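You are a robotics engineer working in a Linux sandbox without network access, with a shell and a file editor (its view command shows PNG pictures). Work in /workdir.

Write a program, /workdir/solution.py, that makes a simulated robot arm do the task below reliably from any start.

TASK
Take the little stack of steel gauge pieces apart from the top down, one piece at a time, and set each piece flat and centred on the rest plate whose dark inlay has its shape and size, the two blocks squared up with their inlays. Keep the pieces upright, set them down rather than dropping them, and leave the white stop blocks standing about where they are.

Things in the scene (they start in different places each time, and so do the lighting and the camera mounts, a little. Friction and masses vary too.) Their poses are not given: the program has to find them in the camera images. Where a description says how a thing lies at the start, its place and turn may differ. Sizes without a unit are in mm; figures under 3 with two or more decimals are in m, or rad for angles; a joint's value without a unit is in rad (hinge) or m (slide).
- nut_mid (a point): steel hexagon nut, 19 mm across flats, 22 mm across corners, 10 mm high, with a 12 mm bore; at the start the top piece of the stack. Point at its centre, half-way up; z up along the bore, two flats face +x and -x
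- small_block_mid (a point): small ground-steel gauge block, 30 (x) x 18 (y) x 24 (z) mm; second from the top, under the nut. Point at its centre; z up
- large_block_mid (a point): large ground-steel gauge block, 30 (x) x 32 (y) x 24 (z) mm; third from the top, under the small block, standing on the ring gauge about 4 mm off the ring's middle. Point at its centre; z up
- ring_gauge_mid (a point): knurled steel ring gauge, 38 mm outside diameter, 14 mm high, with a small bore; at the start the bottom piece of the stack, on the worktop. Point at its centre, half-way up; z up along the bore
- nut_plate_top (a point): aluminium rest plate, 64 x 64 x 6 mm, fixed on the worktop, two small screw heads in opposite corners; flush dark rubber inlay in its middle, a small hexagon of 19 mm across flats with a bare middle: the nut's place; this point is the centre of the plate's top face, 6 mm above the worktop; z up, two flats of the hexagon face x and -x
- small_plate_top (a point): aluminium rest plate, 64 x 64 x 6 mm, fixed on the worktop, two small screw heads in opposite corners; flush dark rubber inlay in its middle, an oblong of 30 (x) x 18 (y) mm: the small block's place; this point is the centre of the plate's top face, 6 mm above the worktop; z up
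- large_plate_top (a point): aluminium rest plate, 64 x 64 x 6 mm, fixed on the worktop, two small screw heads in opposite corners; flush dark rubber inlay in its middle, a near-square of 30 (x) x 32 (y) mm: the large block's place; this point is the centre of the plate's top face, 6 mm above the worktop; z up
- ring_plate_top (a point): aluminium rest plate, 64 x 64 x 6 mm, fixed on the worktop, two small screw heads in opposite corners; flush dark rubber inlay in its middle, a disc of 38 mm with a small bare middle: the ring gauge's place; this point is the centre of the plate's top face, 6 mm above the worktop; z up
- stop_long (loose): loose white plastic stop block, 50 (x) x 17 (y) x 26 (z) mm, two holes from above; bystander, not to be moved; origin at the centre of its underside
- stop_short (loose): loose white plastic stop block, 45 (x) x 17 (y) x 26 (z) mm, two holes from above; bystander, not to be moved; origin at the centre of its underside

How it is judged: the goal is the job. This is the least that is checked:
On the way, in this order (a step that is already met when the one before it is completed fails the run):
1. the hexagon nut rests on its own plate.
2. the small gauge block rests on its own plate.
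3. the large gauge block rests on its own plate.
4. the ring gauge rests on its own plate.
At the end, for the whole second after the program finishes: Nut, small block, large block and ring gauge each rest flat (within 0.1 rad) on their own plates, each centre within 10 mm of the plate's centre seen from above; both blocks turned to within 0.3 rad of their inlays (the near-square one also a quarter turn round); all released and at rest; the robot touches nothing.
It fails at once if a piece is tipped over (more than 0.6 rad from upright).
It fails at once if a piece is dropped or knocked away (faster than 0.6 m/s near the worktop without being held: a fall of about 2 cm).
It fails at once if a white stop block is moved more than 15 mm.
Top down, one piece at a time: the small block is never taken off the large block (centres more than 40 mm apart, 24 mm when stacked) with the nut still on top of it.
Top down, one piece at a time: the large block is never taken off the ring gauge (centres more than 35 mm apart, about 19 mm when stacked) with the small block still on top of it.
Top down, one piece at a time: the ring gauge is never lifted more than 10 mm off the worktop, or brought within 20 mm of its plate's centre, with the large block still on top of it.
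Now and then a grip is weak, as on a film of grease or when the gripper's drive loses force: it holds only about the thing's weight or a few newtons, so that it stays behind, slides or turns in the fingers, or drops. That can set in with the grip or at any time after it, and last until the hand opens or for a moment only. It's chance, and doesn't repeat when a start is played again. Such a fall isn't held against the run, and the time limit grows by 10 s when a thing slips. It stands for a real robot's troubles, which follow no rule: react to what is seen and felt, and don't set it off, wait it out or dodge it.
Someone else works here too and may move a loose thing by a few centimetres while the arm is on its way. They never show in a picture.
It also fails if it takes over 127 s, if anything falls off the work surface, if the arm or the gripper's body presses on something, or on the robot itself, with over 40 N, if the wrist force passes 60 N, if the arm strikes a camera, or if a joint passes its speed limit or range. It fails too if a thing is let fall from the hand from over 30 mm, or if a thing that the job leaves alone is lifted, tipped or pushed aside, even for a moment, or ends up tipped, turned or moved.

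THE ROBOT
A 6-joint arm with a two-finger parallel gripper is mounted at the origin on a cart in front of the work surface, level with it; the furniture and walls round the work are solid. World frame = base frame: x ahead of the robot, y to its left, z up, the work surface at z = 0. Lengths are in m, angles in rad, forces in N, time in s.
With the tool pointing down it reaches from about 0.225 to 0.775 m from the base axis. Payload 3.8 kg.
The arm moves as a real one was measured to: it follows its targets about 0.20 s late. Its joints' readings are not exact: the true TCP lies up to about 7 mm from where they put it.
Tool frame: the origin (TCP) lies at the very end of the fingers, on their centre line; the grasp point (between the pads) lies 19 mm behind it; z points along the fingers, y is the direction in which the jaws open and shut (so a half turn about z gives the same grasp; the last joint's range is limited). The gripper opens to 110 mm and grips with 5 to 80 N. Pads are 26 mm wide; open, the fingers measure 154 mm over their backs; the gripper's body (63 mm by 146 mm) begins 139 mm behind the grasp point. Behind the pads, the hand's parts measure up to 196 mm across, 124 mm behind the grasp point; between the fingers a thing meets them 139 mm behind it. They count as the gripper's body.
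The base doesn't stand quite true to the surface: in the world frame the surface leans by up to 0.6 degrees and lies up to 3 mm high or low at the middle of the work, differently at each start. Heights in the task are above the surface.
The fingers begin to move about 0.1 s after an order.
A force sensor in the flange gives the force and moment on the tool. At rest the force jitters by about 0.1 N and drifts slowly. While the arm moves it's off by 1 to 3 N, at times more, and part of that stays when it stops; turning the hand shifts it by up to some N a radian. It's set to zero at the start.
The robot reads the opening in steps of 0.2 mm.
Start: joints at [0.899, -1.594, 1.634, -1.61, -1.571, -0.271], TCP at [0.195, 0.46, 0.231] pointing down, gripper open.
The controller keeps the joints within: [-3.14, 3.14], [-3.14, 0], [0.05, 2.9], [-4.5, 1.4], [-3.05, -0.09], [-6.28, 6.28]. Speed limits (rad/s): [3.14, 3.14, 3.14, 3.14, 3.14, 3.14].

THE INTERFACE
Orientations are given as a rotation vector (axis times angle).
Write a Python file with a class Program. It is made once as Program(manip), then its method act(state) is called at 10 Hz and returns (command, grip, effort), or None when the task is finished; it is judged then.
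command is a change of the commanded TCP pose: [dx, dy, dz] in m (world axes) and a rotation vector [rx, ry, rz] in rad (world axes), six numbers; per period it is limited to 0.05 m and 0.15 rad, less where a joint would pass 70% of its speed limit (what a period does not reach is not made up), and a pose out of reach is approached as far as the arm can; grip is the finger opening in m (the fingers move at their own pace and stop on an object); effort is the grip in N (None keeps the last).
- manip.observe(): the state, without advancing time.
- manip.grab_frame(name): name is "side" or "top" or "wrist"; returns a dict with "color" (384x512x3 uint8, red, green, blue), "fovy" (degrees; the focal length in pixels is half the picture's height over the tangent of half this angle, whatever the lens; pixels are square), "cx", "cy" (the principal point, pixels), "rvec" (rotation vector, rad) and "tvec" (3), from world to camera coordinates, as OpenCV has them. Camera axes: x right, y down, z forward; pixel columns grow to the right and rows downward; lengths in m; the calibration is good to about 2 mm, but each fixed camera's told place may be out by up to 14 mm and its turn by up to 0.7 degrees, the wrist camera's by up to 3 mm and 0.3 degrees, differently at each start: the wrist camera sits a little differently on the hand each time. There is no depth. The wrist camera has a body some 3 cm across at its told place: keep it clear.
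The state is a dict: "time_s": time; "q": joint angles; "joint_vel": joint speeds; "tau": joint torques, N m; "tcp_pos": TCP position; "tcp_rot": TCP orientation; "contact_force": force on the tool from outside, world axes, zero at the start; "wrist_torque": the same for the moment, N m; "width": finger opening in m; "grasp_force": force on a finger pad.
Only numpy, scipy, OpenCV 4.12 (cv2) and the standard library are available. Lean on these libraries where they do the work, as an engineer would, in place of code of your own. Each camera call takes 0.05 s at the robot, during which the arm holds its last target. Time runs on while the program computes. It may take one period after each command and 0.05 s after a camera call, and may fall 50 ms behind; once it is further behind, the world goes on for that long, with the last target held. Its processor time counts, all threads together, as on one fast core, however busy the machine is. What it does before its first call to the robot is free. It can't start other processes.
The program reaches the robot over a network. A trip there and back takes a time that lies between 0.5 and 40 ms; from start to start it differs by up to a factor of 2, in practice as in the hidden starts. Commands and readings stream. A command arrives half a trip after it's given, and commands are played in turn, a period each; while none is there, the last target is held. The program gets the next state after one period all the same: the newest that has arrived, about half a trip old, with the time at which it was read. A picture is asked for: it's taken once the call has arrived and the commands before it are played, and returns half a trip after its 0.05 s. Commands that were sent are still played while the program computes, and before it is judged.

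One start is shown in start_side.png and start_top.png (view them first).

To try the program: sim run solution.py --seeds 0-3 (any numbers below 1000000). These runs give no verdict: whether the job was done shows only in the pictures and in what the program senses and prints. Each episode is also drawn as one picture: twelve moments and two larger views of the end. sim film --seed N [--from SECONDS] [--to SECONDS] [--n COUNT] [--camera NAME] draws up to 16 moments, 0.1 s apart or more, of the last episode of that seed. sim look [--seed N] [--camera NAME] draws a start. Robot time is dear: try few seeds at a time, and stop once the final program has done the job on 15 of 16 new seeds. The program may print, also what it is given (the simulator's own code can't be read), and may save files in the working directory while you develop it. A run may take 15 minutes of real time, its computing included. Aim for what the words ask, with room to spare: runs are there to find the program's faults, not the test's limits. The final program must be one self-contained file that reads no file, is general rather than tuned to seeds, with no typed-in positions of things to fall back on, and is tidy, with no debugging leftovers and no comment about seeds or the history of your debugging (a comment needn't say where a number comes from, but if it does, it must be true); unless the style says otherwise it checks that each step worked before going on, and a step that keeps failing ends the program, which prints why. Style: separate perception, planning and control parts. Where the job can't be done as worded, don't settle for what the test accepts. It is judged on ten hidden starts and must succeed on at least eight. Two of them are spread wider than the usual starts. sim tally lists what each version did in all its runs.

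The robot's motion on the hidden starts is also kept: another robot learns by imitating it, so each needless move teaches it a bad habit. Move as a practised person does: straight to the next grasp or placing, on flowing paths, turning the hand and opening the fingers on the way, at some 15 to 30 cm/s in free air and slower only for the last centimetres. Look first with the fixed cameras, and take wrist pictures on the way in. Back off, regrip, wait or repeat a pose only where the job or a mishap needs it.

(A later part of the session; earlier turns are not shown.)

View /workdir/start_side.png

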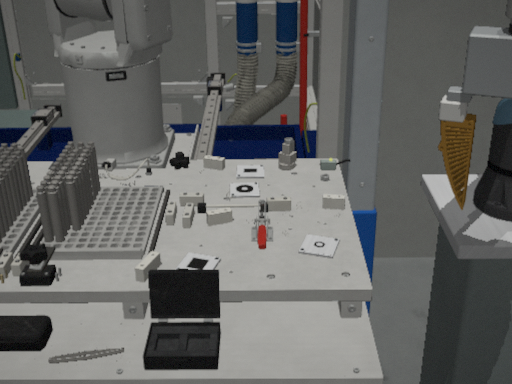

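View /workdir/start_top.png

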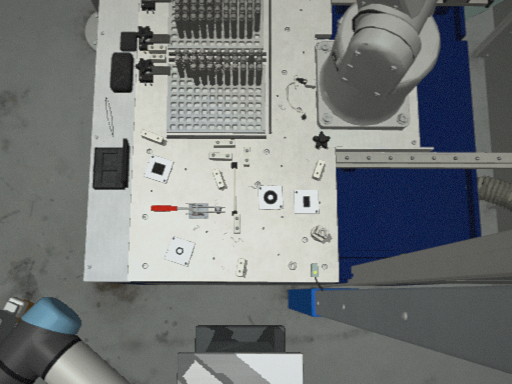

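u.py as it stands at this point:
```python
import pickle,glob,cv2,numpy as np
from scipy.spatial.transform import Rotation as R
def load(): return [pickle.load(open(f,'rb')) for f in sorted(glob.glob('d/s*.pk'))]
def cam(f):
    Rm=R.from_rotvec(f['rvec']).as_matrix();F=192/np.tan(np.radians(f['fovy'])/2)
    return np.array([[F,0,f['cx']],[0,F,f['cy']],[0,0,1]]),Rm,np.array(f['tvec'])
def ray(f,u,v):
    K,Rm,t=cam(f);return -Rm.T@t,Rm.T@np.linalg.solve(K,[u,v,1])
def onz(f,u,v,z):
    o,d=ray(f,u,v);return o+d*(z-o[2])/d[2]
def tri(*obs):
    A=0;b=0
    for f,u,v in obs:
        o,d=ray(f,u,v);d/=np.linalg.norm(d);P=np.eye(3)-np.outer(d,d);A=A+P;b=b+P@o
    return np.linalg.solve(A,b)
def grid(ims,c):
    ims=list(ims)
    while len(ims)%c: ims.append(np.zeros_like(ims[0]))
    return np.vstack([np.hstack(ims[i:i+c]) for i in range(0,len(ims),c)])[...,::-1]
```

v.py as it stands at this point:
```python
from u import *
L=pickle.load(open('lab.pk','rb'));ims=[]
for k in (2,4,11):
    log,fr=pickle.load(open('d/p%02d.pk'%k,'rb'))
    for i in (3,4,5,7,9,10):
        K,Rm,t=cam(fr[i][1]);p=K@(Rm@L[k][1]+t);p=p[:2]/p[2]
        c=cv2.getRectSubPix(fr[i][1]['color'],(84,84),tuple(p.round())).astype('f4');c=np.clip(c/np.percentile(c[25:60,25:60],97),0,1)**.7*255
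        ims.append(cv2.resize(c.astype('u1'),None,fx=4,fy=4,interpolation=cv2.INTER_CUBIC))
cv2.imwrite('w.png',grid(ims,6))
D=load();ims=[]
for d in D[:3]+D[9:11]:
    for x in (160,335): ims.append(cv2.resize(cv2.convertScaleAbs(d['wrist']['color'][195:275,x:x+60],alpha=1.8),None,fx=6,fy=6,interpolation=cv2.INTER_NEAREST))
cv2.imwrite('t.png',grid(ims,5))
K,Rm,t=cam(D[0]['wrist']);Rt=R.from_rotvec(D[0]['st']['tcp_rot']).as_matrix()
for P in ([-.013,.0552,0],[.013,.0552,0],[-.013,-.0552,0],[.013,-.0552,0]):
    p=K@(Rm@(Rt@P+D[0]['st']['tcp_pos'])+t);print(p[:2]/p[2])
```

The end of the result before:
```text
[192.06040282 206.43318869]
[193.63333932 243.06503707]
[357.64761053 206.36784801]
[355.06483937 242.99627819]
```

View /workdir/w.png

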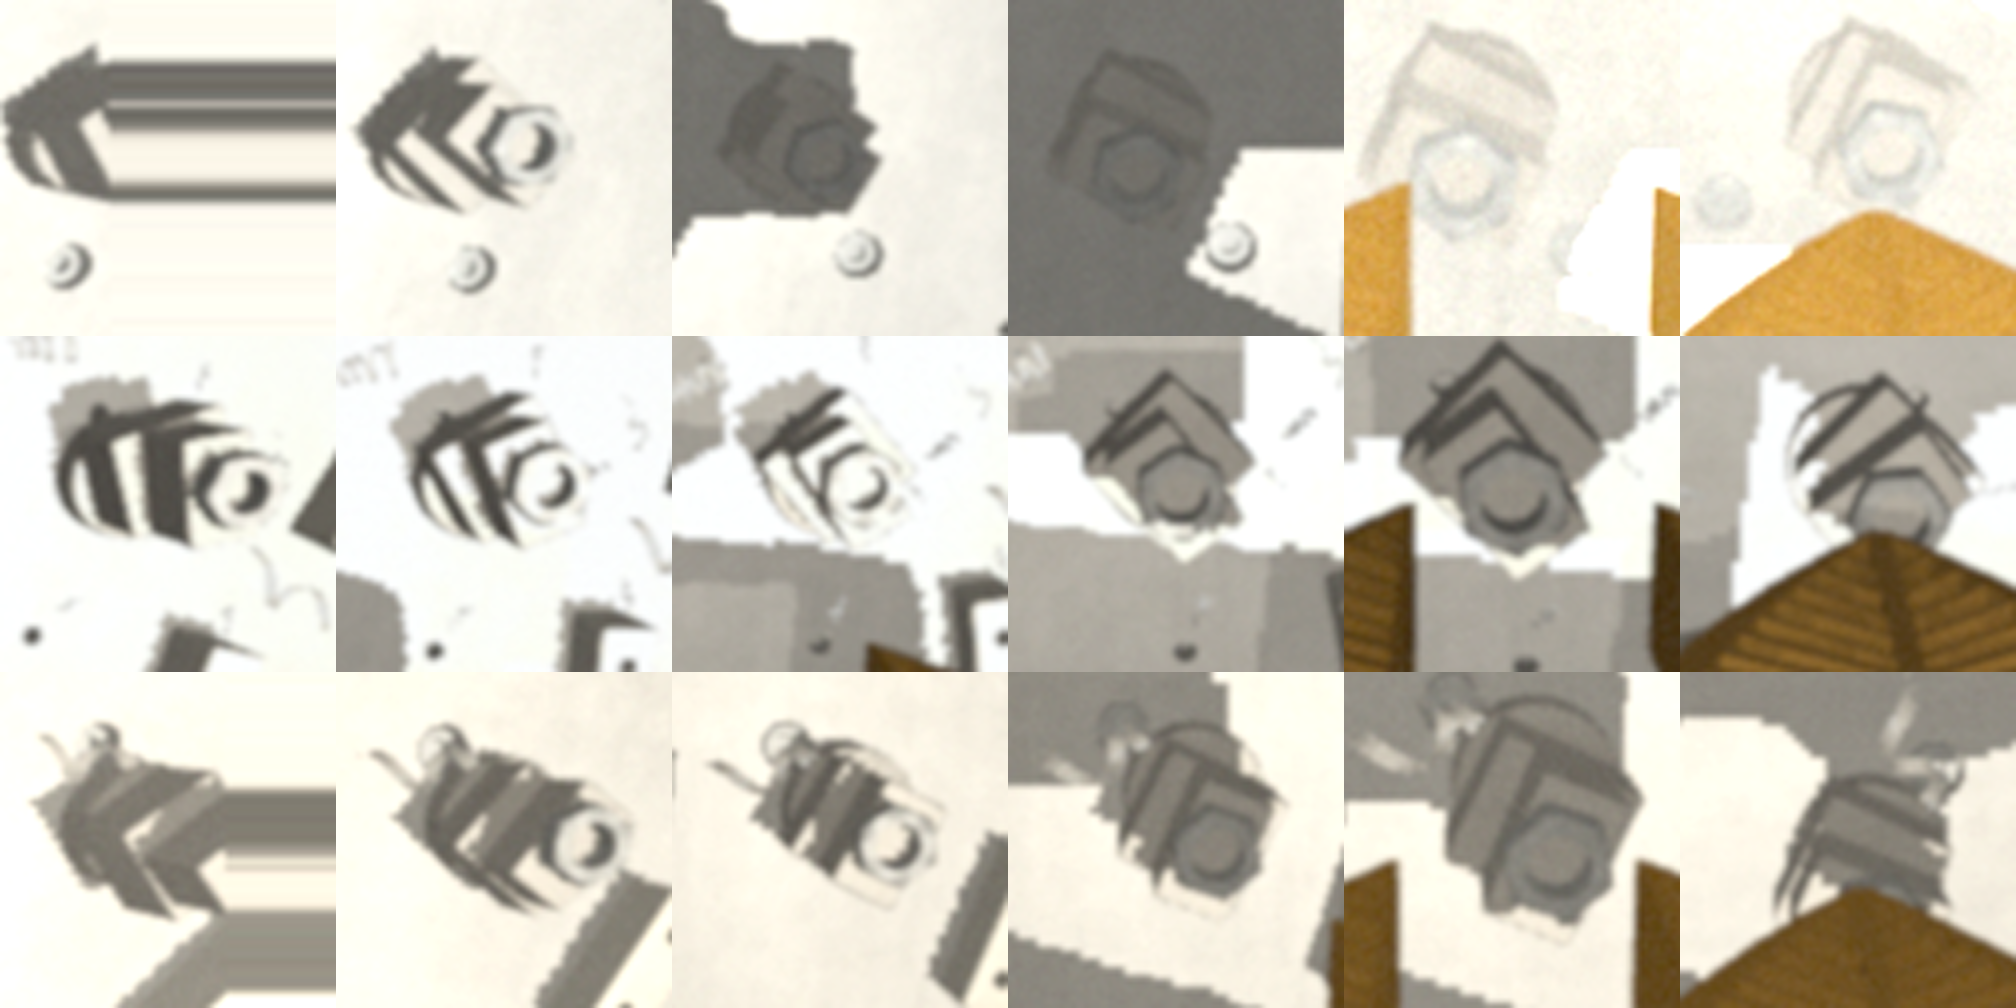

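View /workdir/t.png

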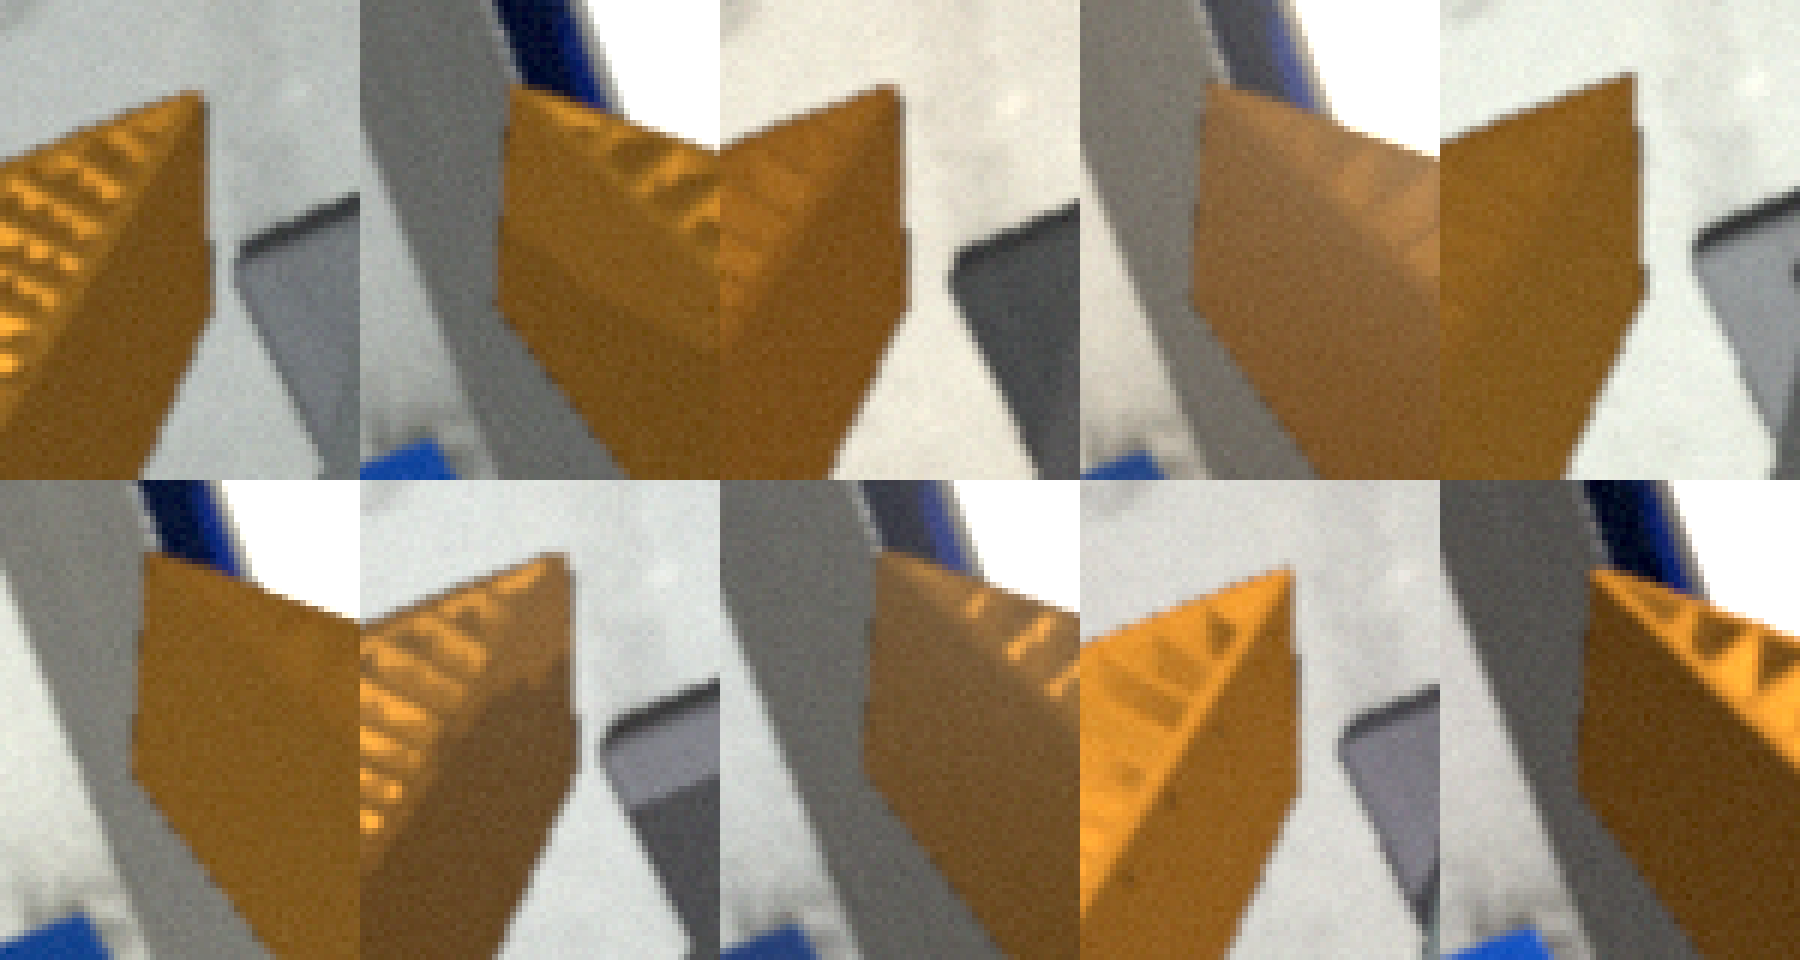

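```bash
cd /workdir; cat >> u.py <<'E'
def ortho(f,c,z,half,res):
    K,Rm,t=cam(f);n=int(2*half/res)+1
    A=np.array([[res,0,c[0]-half],[0,-res,c[1]+half],[0,0,1]])
    H=K@np.c_[Rm[:,:2],Rm[:,2]*z+t]@A
    return cv2.warpPerspective(f['color'],H,(n,n),flags=cv2.INTER_CUBIC|cv2.WARP_INVERSE_MAP)
E
cat > v.py <<'E'
from u import *
np.set_printoptions(precision=4,suppress=True,linewidth=200)
log,fr=pickle.load(open('d/p04.pk','rb'))
def blob(f,c):
    im=ortho(f,c,.006,.03,.0005)[...,1];m=(im<.5*np.percentile(im,70)).astype('u1');n,l,s,ce=cv2.connectedComponentsWithStats(m)
    if n<2: return None
    i=1+s[1:,4].argmax();return np.array([c[0]-.03+ce[i,0]*.0005,c[1]+.03-ce[i,1]*.0005]),s[i,4]/4
P=[onz(fr[7][1],127,54,.006),onz(fr[7][1],435,57,.006),onz(fr[7][1],468,154,.006)]
for p in P:
    for t,f,a,b in fr[1:]: print(t,-cam(f)[1].T@f['tvec'],blob(f,p))
    print()
ims=[ortho(fr[7][1],blob(fr[7][1],p)[0],.006,.05,.0002) for p in P]
log,fr=pickle.load(open('d/p50.pk','rb'));p=onz(fr[3][1],655/1.774,(1026-681)/1.774,.006)
ims.append(ortho(fr[3][1],p,.006,.05,.0002))
cv2.imwrite('w.png',grid(ims,4))
E
python3 v.py
```

View /workdir/w.png

```text
mv [0.283  0.4538 0.4454] None
mv [0.3463 0.3755 0.4393] (array([0.5733, 0.2085]), np.float64(506.75))
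mv [0.4093 0.2907 0.433 ] (array([0.5865, 0.2273]), np.float64(2274.0))
mv [0.4645 0.2096 0.4272] (array([0.5886, 0.2247]), np.float64(1858.5))
mv [0.5025 0.1494 0.4229] (array([0.572 , 0.2094]), np.float64(512.5))
mv [0.5207 0.1123 0.4042] (array([0.5719, 0.2097]), np.float64(516.25))
mv [0.5207 0.0994 0.374 ] (array([0.5721, 0.2099]), np.float64(519.0))
rest [0.5206 0.0894 0.3508] (array([0.5722, 0.2101]), np.float64(526.25))
rest [0.5206 0.0894 0.3158] (array([0.5724, 0.2103]), np.float64(532.0))
rest [0.4315 0.1509 0.3408] (array([0.5761, 0.252 ]), np.float64(666.0))

mv [0.283  0.4538 0.4454] None
mv [0.3463 0.3755 0.4393] None
mv [0.4093 0.2907 0.433 ] None
mv [0.4645 0.2096 0.4272] (array([ 0.5765, -0.0927]), np.float64(2399.0))
mv [0.5025 0.1494 0.4229] (array([ 0.5679, -0.0638]), np.float64(693.75))
mv [0.5207 0.1123 0.4042] (array([ 0.5678, -0.0638]), np.float64(691.0))
mv [0.5207 0.0994 0.374 ] (array([ 0.568 , -0.0638]), np.float64(693.75))
rest [0.5206 0.0894 0.3508] (array([ 0.5682, -0.0638]), np.float64(697.25))
rest [0.5206 0.0894 0.3158] (array([ 0.5683, -0.0639]), np.float64(702.75))
rest [0.4315 0.1509 0.3408] None

mv [0.283  0.4538 0.4454] None
mv [0.3463 0.3755 0.4393] None
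mv [0.4093 0.2907 0.433 ] None
mv [0.4645 0.2096 0.4272] None
mv [0.5025 0.1494 0.4229] (array([ 0.4773, -0.1252]), np.float64(162.0))
mv [0.5207 0.1123 0.4042] (array([ 0.4773, -0.1253]), np.float64(166.75))
mv [0.5207 0.0994 0.374 ] (array([ 0.4776, -0.1254]), np.float64(168.0))
rest [0.5206 0.0894 0.3508] (array([ 0.4776, -0.1254]), np.float64(170.25))
rest [0.5206 0.0894 0.3158] (array([ 0.4784, -0.152 ]), np.float64(974.0))
rest [0.4315 0.1509 0.3408] (array([ 0.4751, -0.1576]), np.float64(330.5))
```

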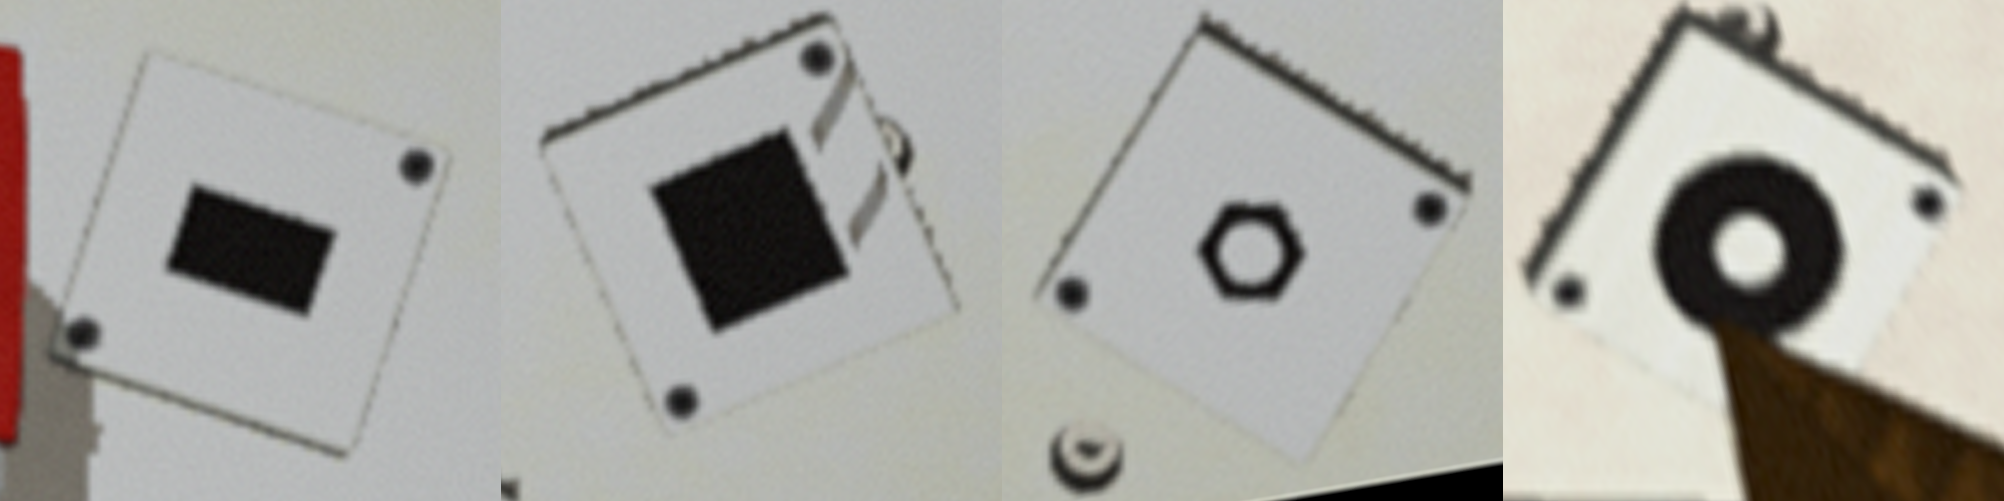

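```bash
cd /workdir; mkdir -p src; cat > src/a_head.py <<'E'
"""Take a stack of gauge pieces apart and set each piece on its own rest plate.

Perception  finds plates and stack with the fixed cameras, then fits edge models of
            them to wrist pictures taken on the way in.
Planning    chooses grasps and routes that keep arm and fingers clear of the cell.
Control     adds up smooth, overlapping strokes and watches force and grip.
Program     runs the job piece by piece and checks every step.

Units are m, rad, N and s; coordinates are in the robot's base frame.
"""
from dataclasses import dataclass, replace
from functools import cached_property
from itertools import product

import cv2
import numpy as np
from numpy.lib.stride_tricks import sliding_window_view
from scipy.optimize import least_squares
from scipy.spatial.transform import Rotation

cv2.setNumThreads(1)

MM = 1e-3
UP = np.array([0.0, 0.0, 1.0])


class JobFailed(Exception):
    """The job cannot go on; the message says why."""


def wrap(angle, period=2 * np.pi):
    """The angle reduced to within half a period of zero."""
    return (angle + period / 2) % period - period / 2


def turn(yaw):
    """Matrix of a turn about the vertical."""
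    c, s = np.cos(yaw), np.sin(yaw)
    return np.array([[c, -s, 0.0], [s, c, 0.0], [0.0, 0.0, 1.0]])


def unit(vectors):
    return vectors / np.linalg.norm(vectors, axis=-1, keepdims=True)


# ======================================================================================
# The things and the cell
# ======================================================================================

def polygon(sides, apothem):
    """Corners of a regular polygon with a flat facing +x."""
    angles = (np.arange(sides) + 0.5) * 2 * np.pi / sides
    return apothem / np.cos(np.pi / sides) * np.c_[np.cos(angles), np.sin(angles)]


def oblong(x, y):
    return np.array([[x, y], [-x, y], [-x, -y], [x, -y]]) / 2


class Shape:
    """An upright convex prism, origin in its underside, with points along its edges.

    `marks` are outlines drawn on its top face; `period` is the turn that maps the
    shape onto itself, None for a round one.
    """

    def __init__(self, name, outline, height, period, marks=(), sides_seen=True):
        self.name, self.outline, self.height = name, outline, height
        self.period, self.marks = period, marks
        along = unit(np.roll(outline, -1, axis=0) - outline)
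        self.normals = np.c_[along[:, 1], -along[:, 0], np.zeros(len(outline))]
        self.apothems = np.sum(self.normals[:, :2] * outline, axis=1)

        # One row for each edge point: place, direction and the two faces that meet there.
        rows = []
        for loop in marks:
            for a, b in zip(loop, np.roll(loop, -1, axis=0)):
                rows += self._edge(np.r_[a, height], np.r_[b, height], UP, UP)
        for i in range(len(outline) if sides_seen else 0):
            a, b, side = outline[i], outline[(i + 1) % len(outline)], self.normals[i]
            rows += self._edge(np.r_[a, height], np.r_[b, height], side, UP)
            rows += self._edge(np.r_[a, 0], np.r_[b, 0], side, side)
            rows += self._edge(np.r_[a, 0], np.r_[a, height], side, self.normals[i - 1])
        self.points, self.tangents, self.faces_a, self.faces_b = np.swapaxes(rows, 0, 1)
        self.only_as_silhouette = (period is None) & (self.tangents[:, 2] > 0.5)

    @staticmethod
    def _edge(a, b, face_a, face_b):
        count = max(1, round(np.linalg.norm(b - a) / (3.5 * MM)))
        return [(a + (b - a) * (i + 0.5) / count, unit(b - a), face_a, face_b)
                for i in range(count)]

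    def width(self, angle):
        """Size along a direction given in the shape's own frame."""
        return np.ptp(self.outline @ [np.cos(angle), np.sin(angle)])


@dataclass(frozen=True, eq=False)
class Body:
    """A shape at a place: `pos` is the centre of its underside."""
    shape: Shape
    pos: np.ndarray
    yaw: float = 0.0

    @property
    def top(self):
        return self.pos[2] + self.shape.height

    def moved(self, shift):
        return replace(self, pos=self.pos + shift)

    def to_local(self, points):
        return (points - self.pos) @ turn(self.yaw)

    def edges(self, eye):
        """Points and directions of the edges that face a camera at `eye`."""
        shape, rot = self.shape, turn(self.yaw)
        sight = self.to_local(eye) - shape.points
        a = np.sum(shape.faces_a * sight, axis=1) > 0
        b = np.sum(shape.faces_b * sight, axis=1) > 0
        seen = np.where(shape.only_as_silhouette, a ^ b, a | b)
        return shape.points[seen] @ rot.T + self.pos, shape.tangents[seen] @ rot.T

    def hides(self, points, eye, rim=0.8 * MM):
        """Which of the points lie behind this body as seen from `eye`."""
        planes = np.vstack([self.shape.normals, UP, -UP])
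        limits = np.r_[self.shape.apothems + rim, self.shape.height + rim, -0.1 * MM]
        start = self.to_local(points)
        rate = (self.to_local(eye) - start) @ planes.T + 1e-12
        crossing = (limits - start @ planes.T) / rate
        enter = np.where(rate < 0, crossing, 0.0).max(axis=1)
        leave = np.where(rate > 0, crossing, 1.0).min(axis=1)
        return np.maximum(enter, 0.0) < leave

    def distance(self, points):
        """How far points are outside the body, measured to its nearest face plane."""
        local = self.to_local(points)
        sideways = (local @ self.shape.normals.T - self.shape.apothems).max(axis=-1)
        return np.maximum(sideways, local[..., 2] - self.shape.height)


NUT = Shape("nut", polygon(6, 9.5 * MM), 10 * MM, np.pi / 3, [polygon(12, 6 * MM)])
SMALL = Shape("small block", oblong(30 * MM, 18 * MM), 24 * MM, np.pi)
LARGE = Shape("large block", oblong(30 * MM, 32 * MM), 24 * MM, np.pi)
RING = Shape("ring gauge", polygon(28, 19 * MM), 14 * MM, None, [polygon(12, 7.5 * MM)])
PIECES = (NUT, SMALL, LARGE, RING)              # from the top of the stack down

SCREWS = [polygon(8, 3.3 * MM) + corner * 26 * MM for corner in (1, -1)]
PLATES = {piece: Shape(piece.name + " plate", oblong(64 * MM, 64 * MM), 6 * MM, np.pi,
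                       [piece.outline, *SCREWS, *piece.marks], sides_seen=False)
          for piece in PIECES}
STOP = Shape("stop block", oblong(48 * MM, 17 * MM), 26 * MM, np.pi,
             [polygon(6, 2.5 * MM) + [side * 12 * MM, 0] for side in (1, -1)])

WORKTOP = np.array([[0.35, -0.25], [0.70, 0.29]])       # corners of the free part
E
cat > src/b_vision.py <<'E'


# ======================================================================================
# Perception
# ======================================================================================

class Grid:
    """A level raster in the world; columns run along x and rows along y."""

    def __init__(self, low, high, step):
        self.low, self.step = np.asarray(low), step
        self.size = tuple(int(n) + 1 for n in np.round((high - self.low) / step))
        self.centre = self.low + (np.array(self.size) - 1) * step / 2

    @classmethod
    def around(cls, centre, reach, step):
        reach = round(reach / step) * step
        return cls(centre[:2] - reach, centre[:2] + reach, step)

    def padded(self, cells):
        return Grid(self.low - cells * self.step,
                    2 * self.centre - self.low + cells * self.step, self.step)

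    def place(self, row, col):
        return self.low + np.array([col, row]) * self.step

    def cell(self, point):
        col, row = np.round((point[:2] - self.low) / self.step).astype(int)
        return np.clip(row, 0, self.size[1] - 1), np.clip(col, 0, self.size[0] - 1)


def peak(scores):
    return np.unravel_index(np.argmax(scores), scores.shape)


def sample(image, pixels):
    """Interpolated values at an array of (column, row) positions."""
    return cv2.remap(image, np.asarray(pixels, np.float32), None, cv2.INTER_LINEAR)


class View:
    """One picture together with the camera that took it."""

    def __init__(self, frame):
        self.rgb = frame["color"]
        self.focal = self.rgb.shape[0] / 2 / np.tan(np.radians(frame["fovy"]) / 2)
        self.principal = np.array([frame["cx"], frame["cy"]])
        self.rot = Rotation.from_rotvec(frame["rvec"]).as_matrix()
        self.eye = -self.rot.T @ frame["tvec"]
        self.held = ()          # bodies in the hand, which hide what is behind them

    def corrected(self, shift, spin=(0, 0, 0)):
        """The same picture with the camera shifted and turned in its own axes."""
        view = object.__new__(type(self))
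        view.__dict__.update(self.__dict__)
        view.eye = self.eye + self.rot.T @ shift
        view.rot = Rotation.from_rotvec(spin).as_matrix() @ self.rot
        return view

    def project(self, points):
        local = (points - self.eye) @ self.rot.T
        return self.focal * local[..., :2] / local[..., 2:] + self.principal

    def jacobian(self, points):
        """Pixel motion for each unit of world motion, shape (n, 2, 3)."""
        local = (points - self.eye) @ self.rot.T
        slope = local[:, :2] / local[:, 2:]
        return (self.rot[:2] - slope[:, :, None] * self.rot[2]) * (self.focal / local[:, 2:, None])

    def edge_normals(self, points, tangents):
        along = unit(np.einsum("nij,nj->ni", self.jacobian(points), tangents))
        return np.c_[-along[:, 1], along[:, 0]]

    def rectify(self, image, grid, z, border=cv2.BORDER_CONSTANT):
        """An image of this view resampled onto a grid at height z."""
        lens = np.array([[self.focal, 0, self.principal[0]],
                         [0, self.focal, self.principal[1]], [0, 0, 1]])
        plane = np.c_[np.eye(3, 2) * grid.step, np.r_[grid.low, z] - self.eye]
        return cv2.warpPerspective(image, lens @ self.rot @ plane, grid.size, borderMode=border,
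                                   flags=cv2.INTER_LINEAR | cv2.WARP_INVERSE_MAP)

    @cached_property
    def usable(self):
        """1 where the picture shows the scene, 0 elsewhere."""
        mask = np.zeros(self.rgb.shape[:2], np.float32)
        mask[3:-3, 3:-3] = 1
        return mask

    @cached_property
    def gradient(self):
        """Brightness gradient, and in a third channel the least that counts as an edge."""
        grey = cv2.GaussianBlur(cv2.cvtColor(self.rgb.astype(np.float32), cv2.COLOR_RGB2GRAY),
                                (0, 0), 0.6)
        return cv2.merge([cv2.Scharr(grey, -1, 1, 0, scale=1 / 32),
                          cv2.Scharr(grey, -1, 0, 1, scale=1 / 32), 0.6 + 0.012 * grey])

    @cached_property
    def orientation(self):
        """Edge normals as doubled angles, of length near 1 on any clear edge."""
        gx, gy, floor = cv2.split(self.gradient)
        weight = self.usable / (gx * gx + gy * gy + floor * floor)
        return cv2.merge([(gx * gx - gy * gy) * weight, 2 * gx * gy * weight])

    def visible_edges(self, body, others=()):
        points, tangents = body.edges(self.eye)
        seen = sample(self.usable, self.project(points)[None])[0] > 0.99
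        for other in (*others, *self.held):
            if other.shape is not body.shape and other.top > body.pos[2]:
                seen &= ~other.hides(points, self.eye)
        return points[seen], tangents[seen]

    def shows(self, body):
        """The share of the body's edges that are in the picture and not behind the hand."""
        return len(self.visible_edges(body)[0]) / len(body.edges(self.eye)[0])

    def support(self, bodies, others=()):
        """How well the picture bears out the bodies' edges: about 0 by chance, 1 at best."""
        edges = [self.visible_edges(body, (*bodies, *others)) for body in bodies]
        points, tangents = (np.vstack(part) for part in zip(*edges))
        if len(points) < 10:
            return 0.0
        nx, ny = self.edge_normals(points, tangents).T
        field = sample(self.orientation, self.project(points)[None])[0]
        return float(np.mean(field[:, 0] * (nx * nx - ny * ny) + field[:, 1] * 2 * nx * ny))


class WristView(View):
    """A view in which the orange fingers and the hand below them are masked out."""
    HAND_ROW = 296

    @cached_property
    def usable(self):
        red, _, blue = cv2.split(cv2.blur(self.rgb, (3, 3)).astype(np.float32))
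        hand = (red - blue > 0.3 * red + 4).astype(np.uint8)
        hand[self.HAND_ROW:] = hand[:1] = hand[:, :1] = hand[:, -1:] = 1
        return 1 - cv2.dilate(hand, np.ones((5, 5), np.uint8)).astype(np.float32)


def edge_offsets(strength, steps):
    """For each row of edge strengths, the sub-pixel place of the best peak and its height."""
    inner = strength[:, 1:-1]
    peaks = np.where((inner >= strength[:, :-2]) & (inner > strength[:, 2:]), inner, 0.0)
    nearness = np.exp(-(steps[1:-1] / steps[-1]) ** 2 * 1.5)
    best = np.argmax(np.sqrt(np.maximum(peaks, 0)) * nearness, axis=1)
    rows = np.arange(len(best))
    before, at, after = (strength[rows, best + k] for k in range(3))
    vertex = 0.5 * (before - after) / np.minimum(before - 2 * at + after, -1e-6)
    return steps[best + 1] + np.clip(vertex, -1, 1) * (steps[1] - steps[0]), peaks[rows, best]


def wrist_camera_shift(view, tcp_pos, tcp_rot, opening):
    """The wrist camera's offset from its told place, from where it sees the open fingertips."""
    across, along = np.linspace(-10, 10, 15) * MM, np.linspace(4, 16, 10) * MM
    rows = []
    for y in (opening / 2, -opening / 2):
        rows += [([x, y, 0], [1, 0, 0]) for x in across]
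        rows += [([PAD_HALF, y, -z], [0, 0, 1]) for z in along]
    points, tangents = np.swapaxes(np.array(rows, float) @ tcp_rot.T, 0, 1)
    points = points + tcp_pos
    orange = view.rgb[..., 0].astype(np.float32) - view.rgb[..., 2]
    orange = cv2.GaussianBlur(orange, (0, 0), 0.8)
    shift = np.zeros(3)
    for reach in (10, 4, 3):
        trial, steps = view.corrected(shift), np.arange(-reach, reach + 0.1, 0.5)
        normals = trial.edge_normals(points, tangents)
        profiles = sample(orange, trial.project(points)[:, None] + steps[:, None] * normals[:, None])
        offsets, _ = edge_offsets(np.gradient(profiles, axis=1) ** 4, steps)
        design = -np.einsum("ni,nij->nj", normals, trial.jacobian(points)) @ view.rot.T * MM
        shift += MM * least_squares(lambda x: design @ x - offsets, np.zeros(3),
                                    loss="soft_l1", f_scale=0.3).x
    return shift


def yaw_steps(shape, step=np.radians(7.5)):
    return np.arange(0, shape.period - 1e-6, step) if shape.period else np.zeros(1)


def match_edges(view, shape, z, grid, yaws):
    """Edge support for a shape standing at height z, for each yaw and grid cell."""
    bins, level = 12, z + shape.height / 2
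    centre = np.r_[grid.centre, z]
    templates = []
    for yaw in yaws:
        points, tangents = Body(shape, centre, yaw).edges(view.eye)
        normals = view.edge_normals(points, tangents)
        direction = np.round(np.arctan2(normals[:, 1], normals[:, 0]) / np.pi * bins).astype(int)
        flat = view.eye + (points - view.eye) * ((level - view.eye[2]) / (points[:, 2:] - view.eye[2]))
        cells = np.round((flat[:, :2] - grid.centre) / grid.step).astype(int)
        templates.append((direction % bins, cells))
    pad = max(np.abs(cells).max() for _, cells in templates)
    field = view.rectify(view.orientation, grid.padded(pad), level)
    doubled = np.arange(bins) * 2 * np.pi / bins
    basis = np.c_[np.cos(doubled), np.sin(doubled)].astype(np.float32)
    windows = sliding_window_view(np.tensordot(basis, field, (1, 2)), grid.size[::-1], (1, 2))
    return np.array([windows[direction, cells[:, 1] + pad, cells[:, 0] + pad].mean(axis=0)
                     for direction, cells in templates])


def stack_heights(shapes, ground):
    """Underside heights of shapes stacked on the ground, listed from the top down."""
    return [ground + sum(s.height for s in shapes[i + 1:]) for i in range(len(shapes))]


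def spread(scores, cells):
    """Each score replaced by the best one nearby, less a little for the distance."""
    for _ in range(cells):
        scores = np.maximum(scores, cv2.dilate(scores, np.ones((3, 3), np.uint8)) - 0.01)
    return scores


class StackEvidence:
    """Edge support for each piece of a stack, over a grid, summed over views."""
    PLAY = 6 * MM           # how far a piece may stand off the stack's axis

    def __init__(self, shapes, ground, grid):
        self.shapes, self.grid = shapes, grid
        self.heights = stack_heights(shapes, ground)
        self.cells = round(self.PLAY / grid.step) if len(shapes) > 1 else 0

    def measure(self, view):
        return [match_edges(view, shape, z, self.grid, yaw_steps(shape))
                for shape, z in zip(self.shapes, self.heights)]

    def axis_scores(self, volumes):
        return np.mean([spread(volume.max(axis=0), self.cells) for volume in volumes], axis=0)

    def bodies(self, volumes, row, col):
        """The best pose of each piece about the axis through a grid cell."""
        low = np.maximum([row - self.cells, col - self.cells], 0)
        found = []
        for shape, z, volume in zip(self.shapes, self.heights, volumes):
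            k, r, c = peak(volume[:, low[0]:row + self.cells + 1, low[1]:col + self.cells + 1])
            found.append(Body(shape, np.r_[self.grid.place(low[0] + r, low[1] + c), z],
                              yaw_steps(shape)[k]))
        return found


def fit_edges(bodies, views, ground_sigma, others=(), reaches=(4, 2.5, 2)):
    """Refine place and yaw of upright bodies, and their common height, against views.

    Each view may be off by a small image shift, the more the further it was taken from
    the last one, so the result is truest to where the hand is now. Returns the bodies
    and the standard deviation of their height.
    """
    count, pixel_sigma = len(bodies), 0.5
    lift = 3 * count
    sigmas = np.r_[np.tile([5 * MM, 5 * MM, 0.2], count), ground_sigma,
                   np.repeat([0.15 + 5 * np.linalg.norm(v.eye - views[-1].eye) for v in views], 2)]
    total, start = np.zeros(len(sigmas)), bodies
    normal = prior = np.diag(sigmas ** -2.0)
    edges = {(j, i): view.visible_edges(body, (*bodies, *others))
             for (j, view), (i, body) in product(enumerate(views), enumerate(bodies))}
    for reach in reaches:
        steps = np.arange(-reach, reach + 0.1, 0.5)
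        blocks = []
        for (j, i), (points, tangents) in edges.items():
            if len(points) == 0:
                continue
            view, body, slot = views[j], bodies[i], slice(lift + 1 + 2 * j, lift + 3 + 2 * j)
            spin = turn(body.yaw - start[i].yaw)
            arms = (points - start[i].pos) @ spin.T
            points = body.pos + arms
            normals = view.edge_normals(points, tangents @ spin.T)
            pixels = view.project(points) + total[slot]
            probe = sample(view.gradient, pixels[:, None] + steps[:, None] * normals[:, None])
            across = np.einsum("nsi,ni->ns", probe[..., :2], normals) ** 2
            along = np.sum(probe[..., :2] ** 2, axis=2) - across
            offsets, strength = edge_offsets(np.sqrt(np.maximum(across - 2 * along, 0)), steps)
            weight = strength ** 4 / (strength ** 4 + (1.5 * probe[:, len(steps) // 2, 2]) ** 4)
            motion = np.einsum("ni,nij->nj", normals, view.jacobian(points))
            design = np.zeros((len(points), len(sigmas)))
            design[:, 3 * i:3 * i + 2], design[:, lift] = motion[:, :2], motion[:, 2]
            design[:, 3 * i + 2] = motion[:, 1] * arms[:, 0] - motion[:, 0] * arms[:, 1]
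            design[:, slot] = normals
            blocks.append((design, offsets, weight))
        if not blocks:
            break
        design, offsets, weight = (np.concatenate(part) for part in zip(*blocks))
        change = np.zeros(len(sigmas))
        for scale in (reach / 2, reach / 3, reach / 4):
            robust = weight / (1 + ((offsets - design @ change) / scale) ** 2) / pixel_sigma ** 2
            normal = design.T @ (design * robust[:, None]) + prior
            change = np.linalg.solve(normal, design.T @ (robust * offsets) - prior @ total)
        total += change
        bodies = [Body(b.shape, b.pos + np.r_[total[3 * i:3 * i + 2], total[lift]],
                       b.yaw + total[3 * i + 2]) for i, b in enumerate(start)]
    return bodies, float(np.sqrt(np.linalg.inv(normal)[lift, lift]))


def plate_picture(shape, yaw, step, blur):
    """How dark a plate looks from above, as a square raster about its centre."""
    fine, half = 5, round(34 * MM / step)
    canvas = np.zeros(((2 * half + 1) * fine,) * 2, np.uint8)
    for loop, ink in zip(shape.marks, (255, 190, 190, 0)):
        corners = loop @ turn(yaw)[:2, :2].T / step * fine + (len(canvas) - 1) / 2
        cv2.fillConvexPoly(canvas, np.round(corners * 16).astype(np.int32), ink, shift=4)
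    small = cv2.resize(canvas.astype(np.float32) / 255, (2 * half + 1,) * 2,
                       interpolation=cv2.INTER_AREA)
    return cv2.GaussianBlur(small, (0, 0), blur / step)


def darkness(view):
    """How much darker than its surroundings each pixel is, from 0 to 1."""
    value = view.rgb.max(axis=2)
    around = cv2.medianBlur(cv2.morphologyEx(value, cv2.MORPH_CLOSE, np.ones((21, 21), np.uint8)), 9)
    return 1 - value.astype(np.float32) / np.maximum(around, 1)


def match_plate(view, dark, shape, grid, yaws, blur):
    """Correlation of a plate's marks with a view, for each yaw and grid cell."""
    pictures = [plate_picture(shape, yaw, grid.step, blur) for yaw in yaws]
    image = view.rectify(dark, grid.padded(len(pictures[0]) // 2), shape.height)
    volume = []
    for picture in pictures:
        likeness = cv2.matchTemplate(image, picture, cv2.TM_CCOEFF_NORMED)
        contrast = cv2.matchTemplate(image, picture, cv2.TM_CCOEFF) / (picture.var() * picture.size)
        volume.append(likeness * np.clip(contrast / 0.45, 0, 1))
    return np.array(volume)


def find_plates(top):
    """The four plates in the top view, the surest first so that none is taken twice."""
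    grid, dark, yaws = Grid(*WORKTOP, 2 * MM), darkness(top), np.arange(0, np.pi, np.pi / 24)
    volumes = {piece: match_plate(top, dark, shape, grid, yaws, 1.6 * MM)
               for piece, shape in PLATES.items()}
    plates = {}
    while volumes:
        piece = max(volumes, key=lambda p: volumes[p].max())
        volume = volumes.pop(piece)
        k, row, col = peak(volume)
        if volume[k, row, col] < 0.4:
            raise JobFailed(f"the {PLATES[piece].name} is not to be seen from above")
        guess = Body(PLATES[piece], np.r_[grid.place(row, col), 0.0], yaws[k])
        plates[piece] = fit_edges([guess], [top], 0.01 * MM, reaches=(1.5,))[0][0]
        for other in volumes.values():
            other[:, max(row - 22, 0):row + 23, max(col - 22, 0):col + 23] = 0
    return plates


def align_fixed_cameras(top, side, plates):
    """Adjust both cameras, and the plates' places, until the two views agree."""
    plates = list(plates.items())
    dark, grids, maps = darkness(side), [], []
    for _, plate in plates:
        grids.append(Grid.around(plate.pos, 80 * MM, 2 * MM))
        maps.append(match_plate(side, dark, plate.shape, grids[-1], [plate.yaw], 2.5 * MM)[0])
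    row, col = peak(sum(spread(scores, 3) for scores in maps))
    told = np.array([plate.pos + UP * plate.shape.height for _, plate in plates])
    seen, trust = told.copy(), np.zeros((len(plates), 1))
    for i, (grid, scores) in enumerate(zip(grids, maps)):
        low = np.maximum([row - 5, col - 5], 0)
        near = scores[low[0]:row + 6, low[1]:col + 6]
        seen[i, :2], trust[i] = grid.place(*(low + peak(near))), near.max() > 0.45

    def unpack(x):
        views = [view.corrected(x[k:k + 3] * 7 * MM, x[k + 3:k + 6] * 0.006)
                 for view, k in ((top, 0), (side, 6))]
        return views, np.c_[x[12:].reshape(-1, 2) * 10 * MM, np.zeros(len(plates))]

    def residuals(x):
        (new_top, new_side), shifts = unpack(x)
        return np.r_[x[:12], 3 * (new_top.project(told + shifts) - top.project(told)).ravel(),
                     2 * (trust * (new_side.project(told + shifts) - side.project(seen))).ravel()]

    views, shifts = unpack(least_squares(residuals, np.zeros(12 + 2 * len(plates)), loss="soft_l1").x)
    return *views, {piece: plate.moved(shift) for (piece, plate), shift in zip(plates, shifts)}
E
echo "PAD_HALF=13*MM" > src/c_plan.py
cat > mk.sh <<'E'
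cd /workdir; cat src/[a-z]_*.py > solution.py
E
sh mk.sh
cat > t1.py <<'E'
from u import *
import solution as S,time
np.set_printoptions(precision=4,suppress=True,linewidth=200)
D=load();ims=[];sh=[]
for k,d in enumerate(D):
    t=time.time()
    top,side=S.View(d['top']),S.View(d['side'])
    pl=S.find_plates(top);t1=time.time()
    top2,side2,pl2=S.align_fixed_cameras(top,side,pl);t2=time.time()
    st=d['st'];s=S.wrist_camera_shift(S.WristView(d['wrist']),st['tcp_pos'],R.from_rotvec(st['tcp_rot']).as_matrix(),st['width']);sh.append(s)
    print(k,'%.2f %.2f'%(t1-t,t2-t1),s*1e3,(pl2[S.NUT].pos-pl[S.NUT].pos)*1e3,[round(v.support([p]),2) for v in (top2,side2) for p in pl2.values()])
    for v,(x,y) in ((top2,(100,110)),(side2,(110,115))):
        im=cv2.resize(v.rgb[y:y+190,x:x+270],None,fx=2,fy=2,interpolation=cv2.INTER_CUBIC)
        for p in pl2.values():
            for q in (v.project(p.edges(v.eye)[0])-[x,y])*2+.5: im[int(round(np.clip(q[1],0,379))),int(round(np.clip(q[0],0,539)))]=(0,255,0)
        ims.append(im)
print(np.mean(sh,0)*1e3,np.std(sh,0)*1e3)
cv2.imwrite('w.png',grid(ims[:16],4))
E
python3 t1.py
```

View /workdir/w.png

```text
0 0.21 0.03 [-0.9889 -1.476   1.1717] [-5.6209 -1.4527  0.    ] [0.77, 0.82, 0.88, 0.73, 0.67, 0.61, 0.67, 0.3]
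1 0.19 0.03 [ 1.7937 -0.9602  1.2162] [  5.4682 -10.2968   0.    ] [0.9, 0.82, 0.76, 0.76, 0.68, 0.65, 0.75, 0.29]
2 0.18 0.04 [-0.2512  0.0478  2.3248] [0.6305 8.1958 0.    ] [0.81, 0.9, 0.76, 0.74, 0.6, 0.69, 0.59, 0.52]
3 0.19 0.04 [-0.774  -1.8555  0.3813] [-1.002  -5.2356  0.    ] [0.78, 0.75, 0.86, 0.74, 0.72, 0.51, 0.81, 0.3]
4 0.18 0.03 [-0.987   2.6151  0.6705] [-0.8718 -7.2591  0.    ] [0.79, 0.91, 0.67, 0.75, 0.64, 0.68, 0.69, 0.27]
5 0.18 0.03 [-0.3405  1.3963 -0.935 ] [ 6.5069 -4.3246  0.    ] [0.81, 0.91, 0.77, 0.58, 0.53, 0.83, 0.16, 0.71]
6 0.18 0.03 [-1.0787 -0.4188  3.112 ] [0.4669 1.8065 0.    ] [0.79, 0.9, 0.77, 0.74, 0.59, 0.75, 0.64, 0.18]
7 0.18 0.02 [ 0.4005 -0.1254  1.9297] [ 0.8461 -1.6914  0.    ] [0.91, 0.81, 0.78, 0.74, 0.71, 0.72, 0.54, 0.2]
8 0.18 0.04 [ 0.5525 -0.7597  1.7458] [-4.4967 -1.6866  0.    ] [0.8, 0.79, 0.89, 0.74, 0.61, 0.47, 0.7, 0.54]
9 0.19 0.04 [-1.6418  0.3311  1.7395] [-4.8733  2.7384  0.    ] [0.8, 0.75, 0.89, 0.76, 0.61, 0.49, 0.81, 0.3]
10 0.20 0.04 [-1.5645 -1.9046 -0.4726] [22.9293  1.4631  0.    ] [0.81, 0.9, 0.73, 0.75, 0.59, 0.81, 0.75, 0.29]
11 0.19 0.03 [ 1.7406 -0.9332 -0.7168] [1.8499 1.022  0.    ] [0.82, 0.88, 0.77, 0.78, 0.68, 0.66, 0.66, 0.24]
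[-0.2616 -0.3369  1.0139] [1.1154 1.2698 1.2113]
```

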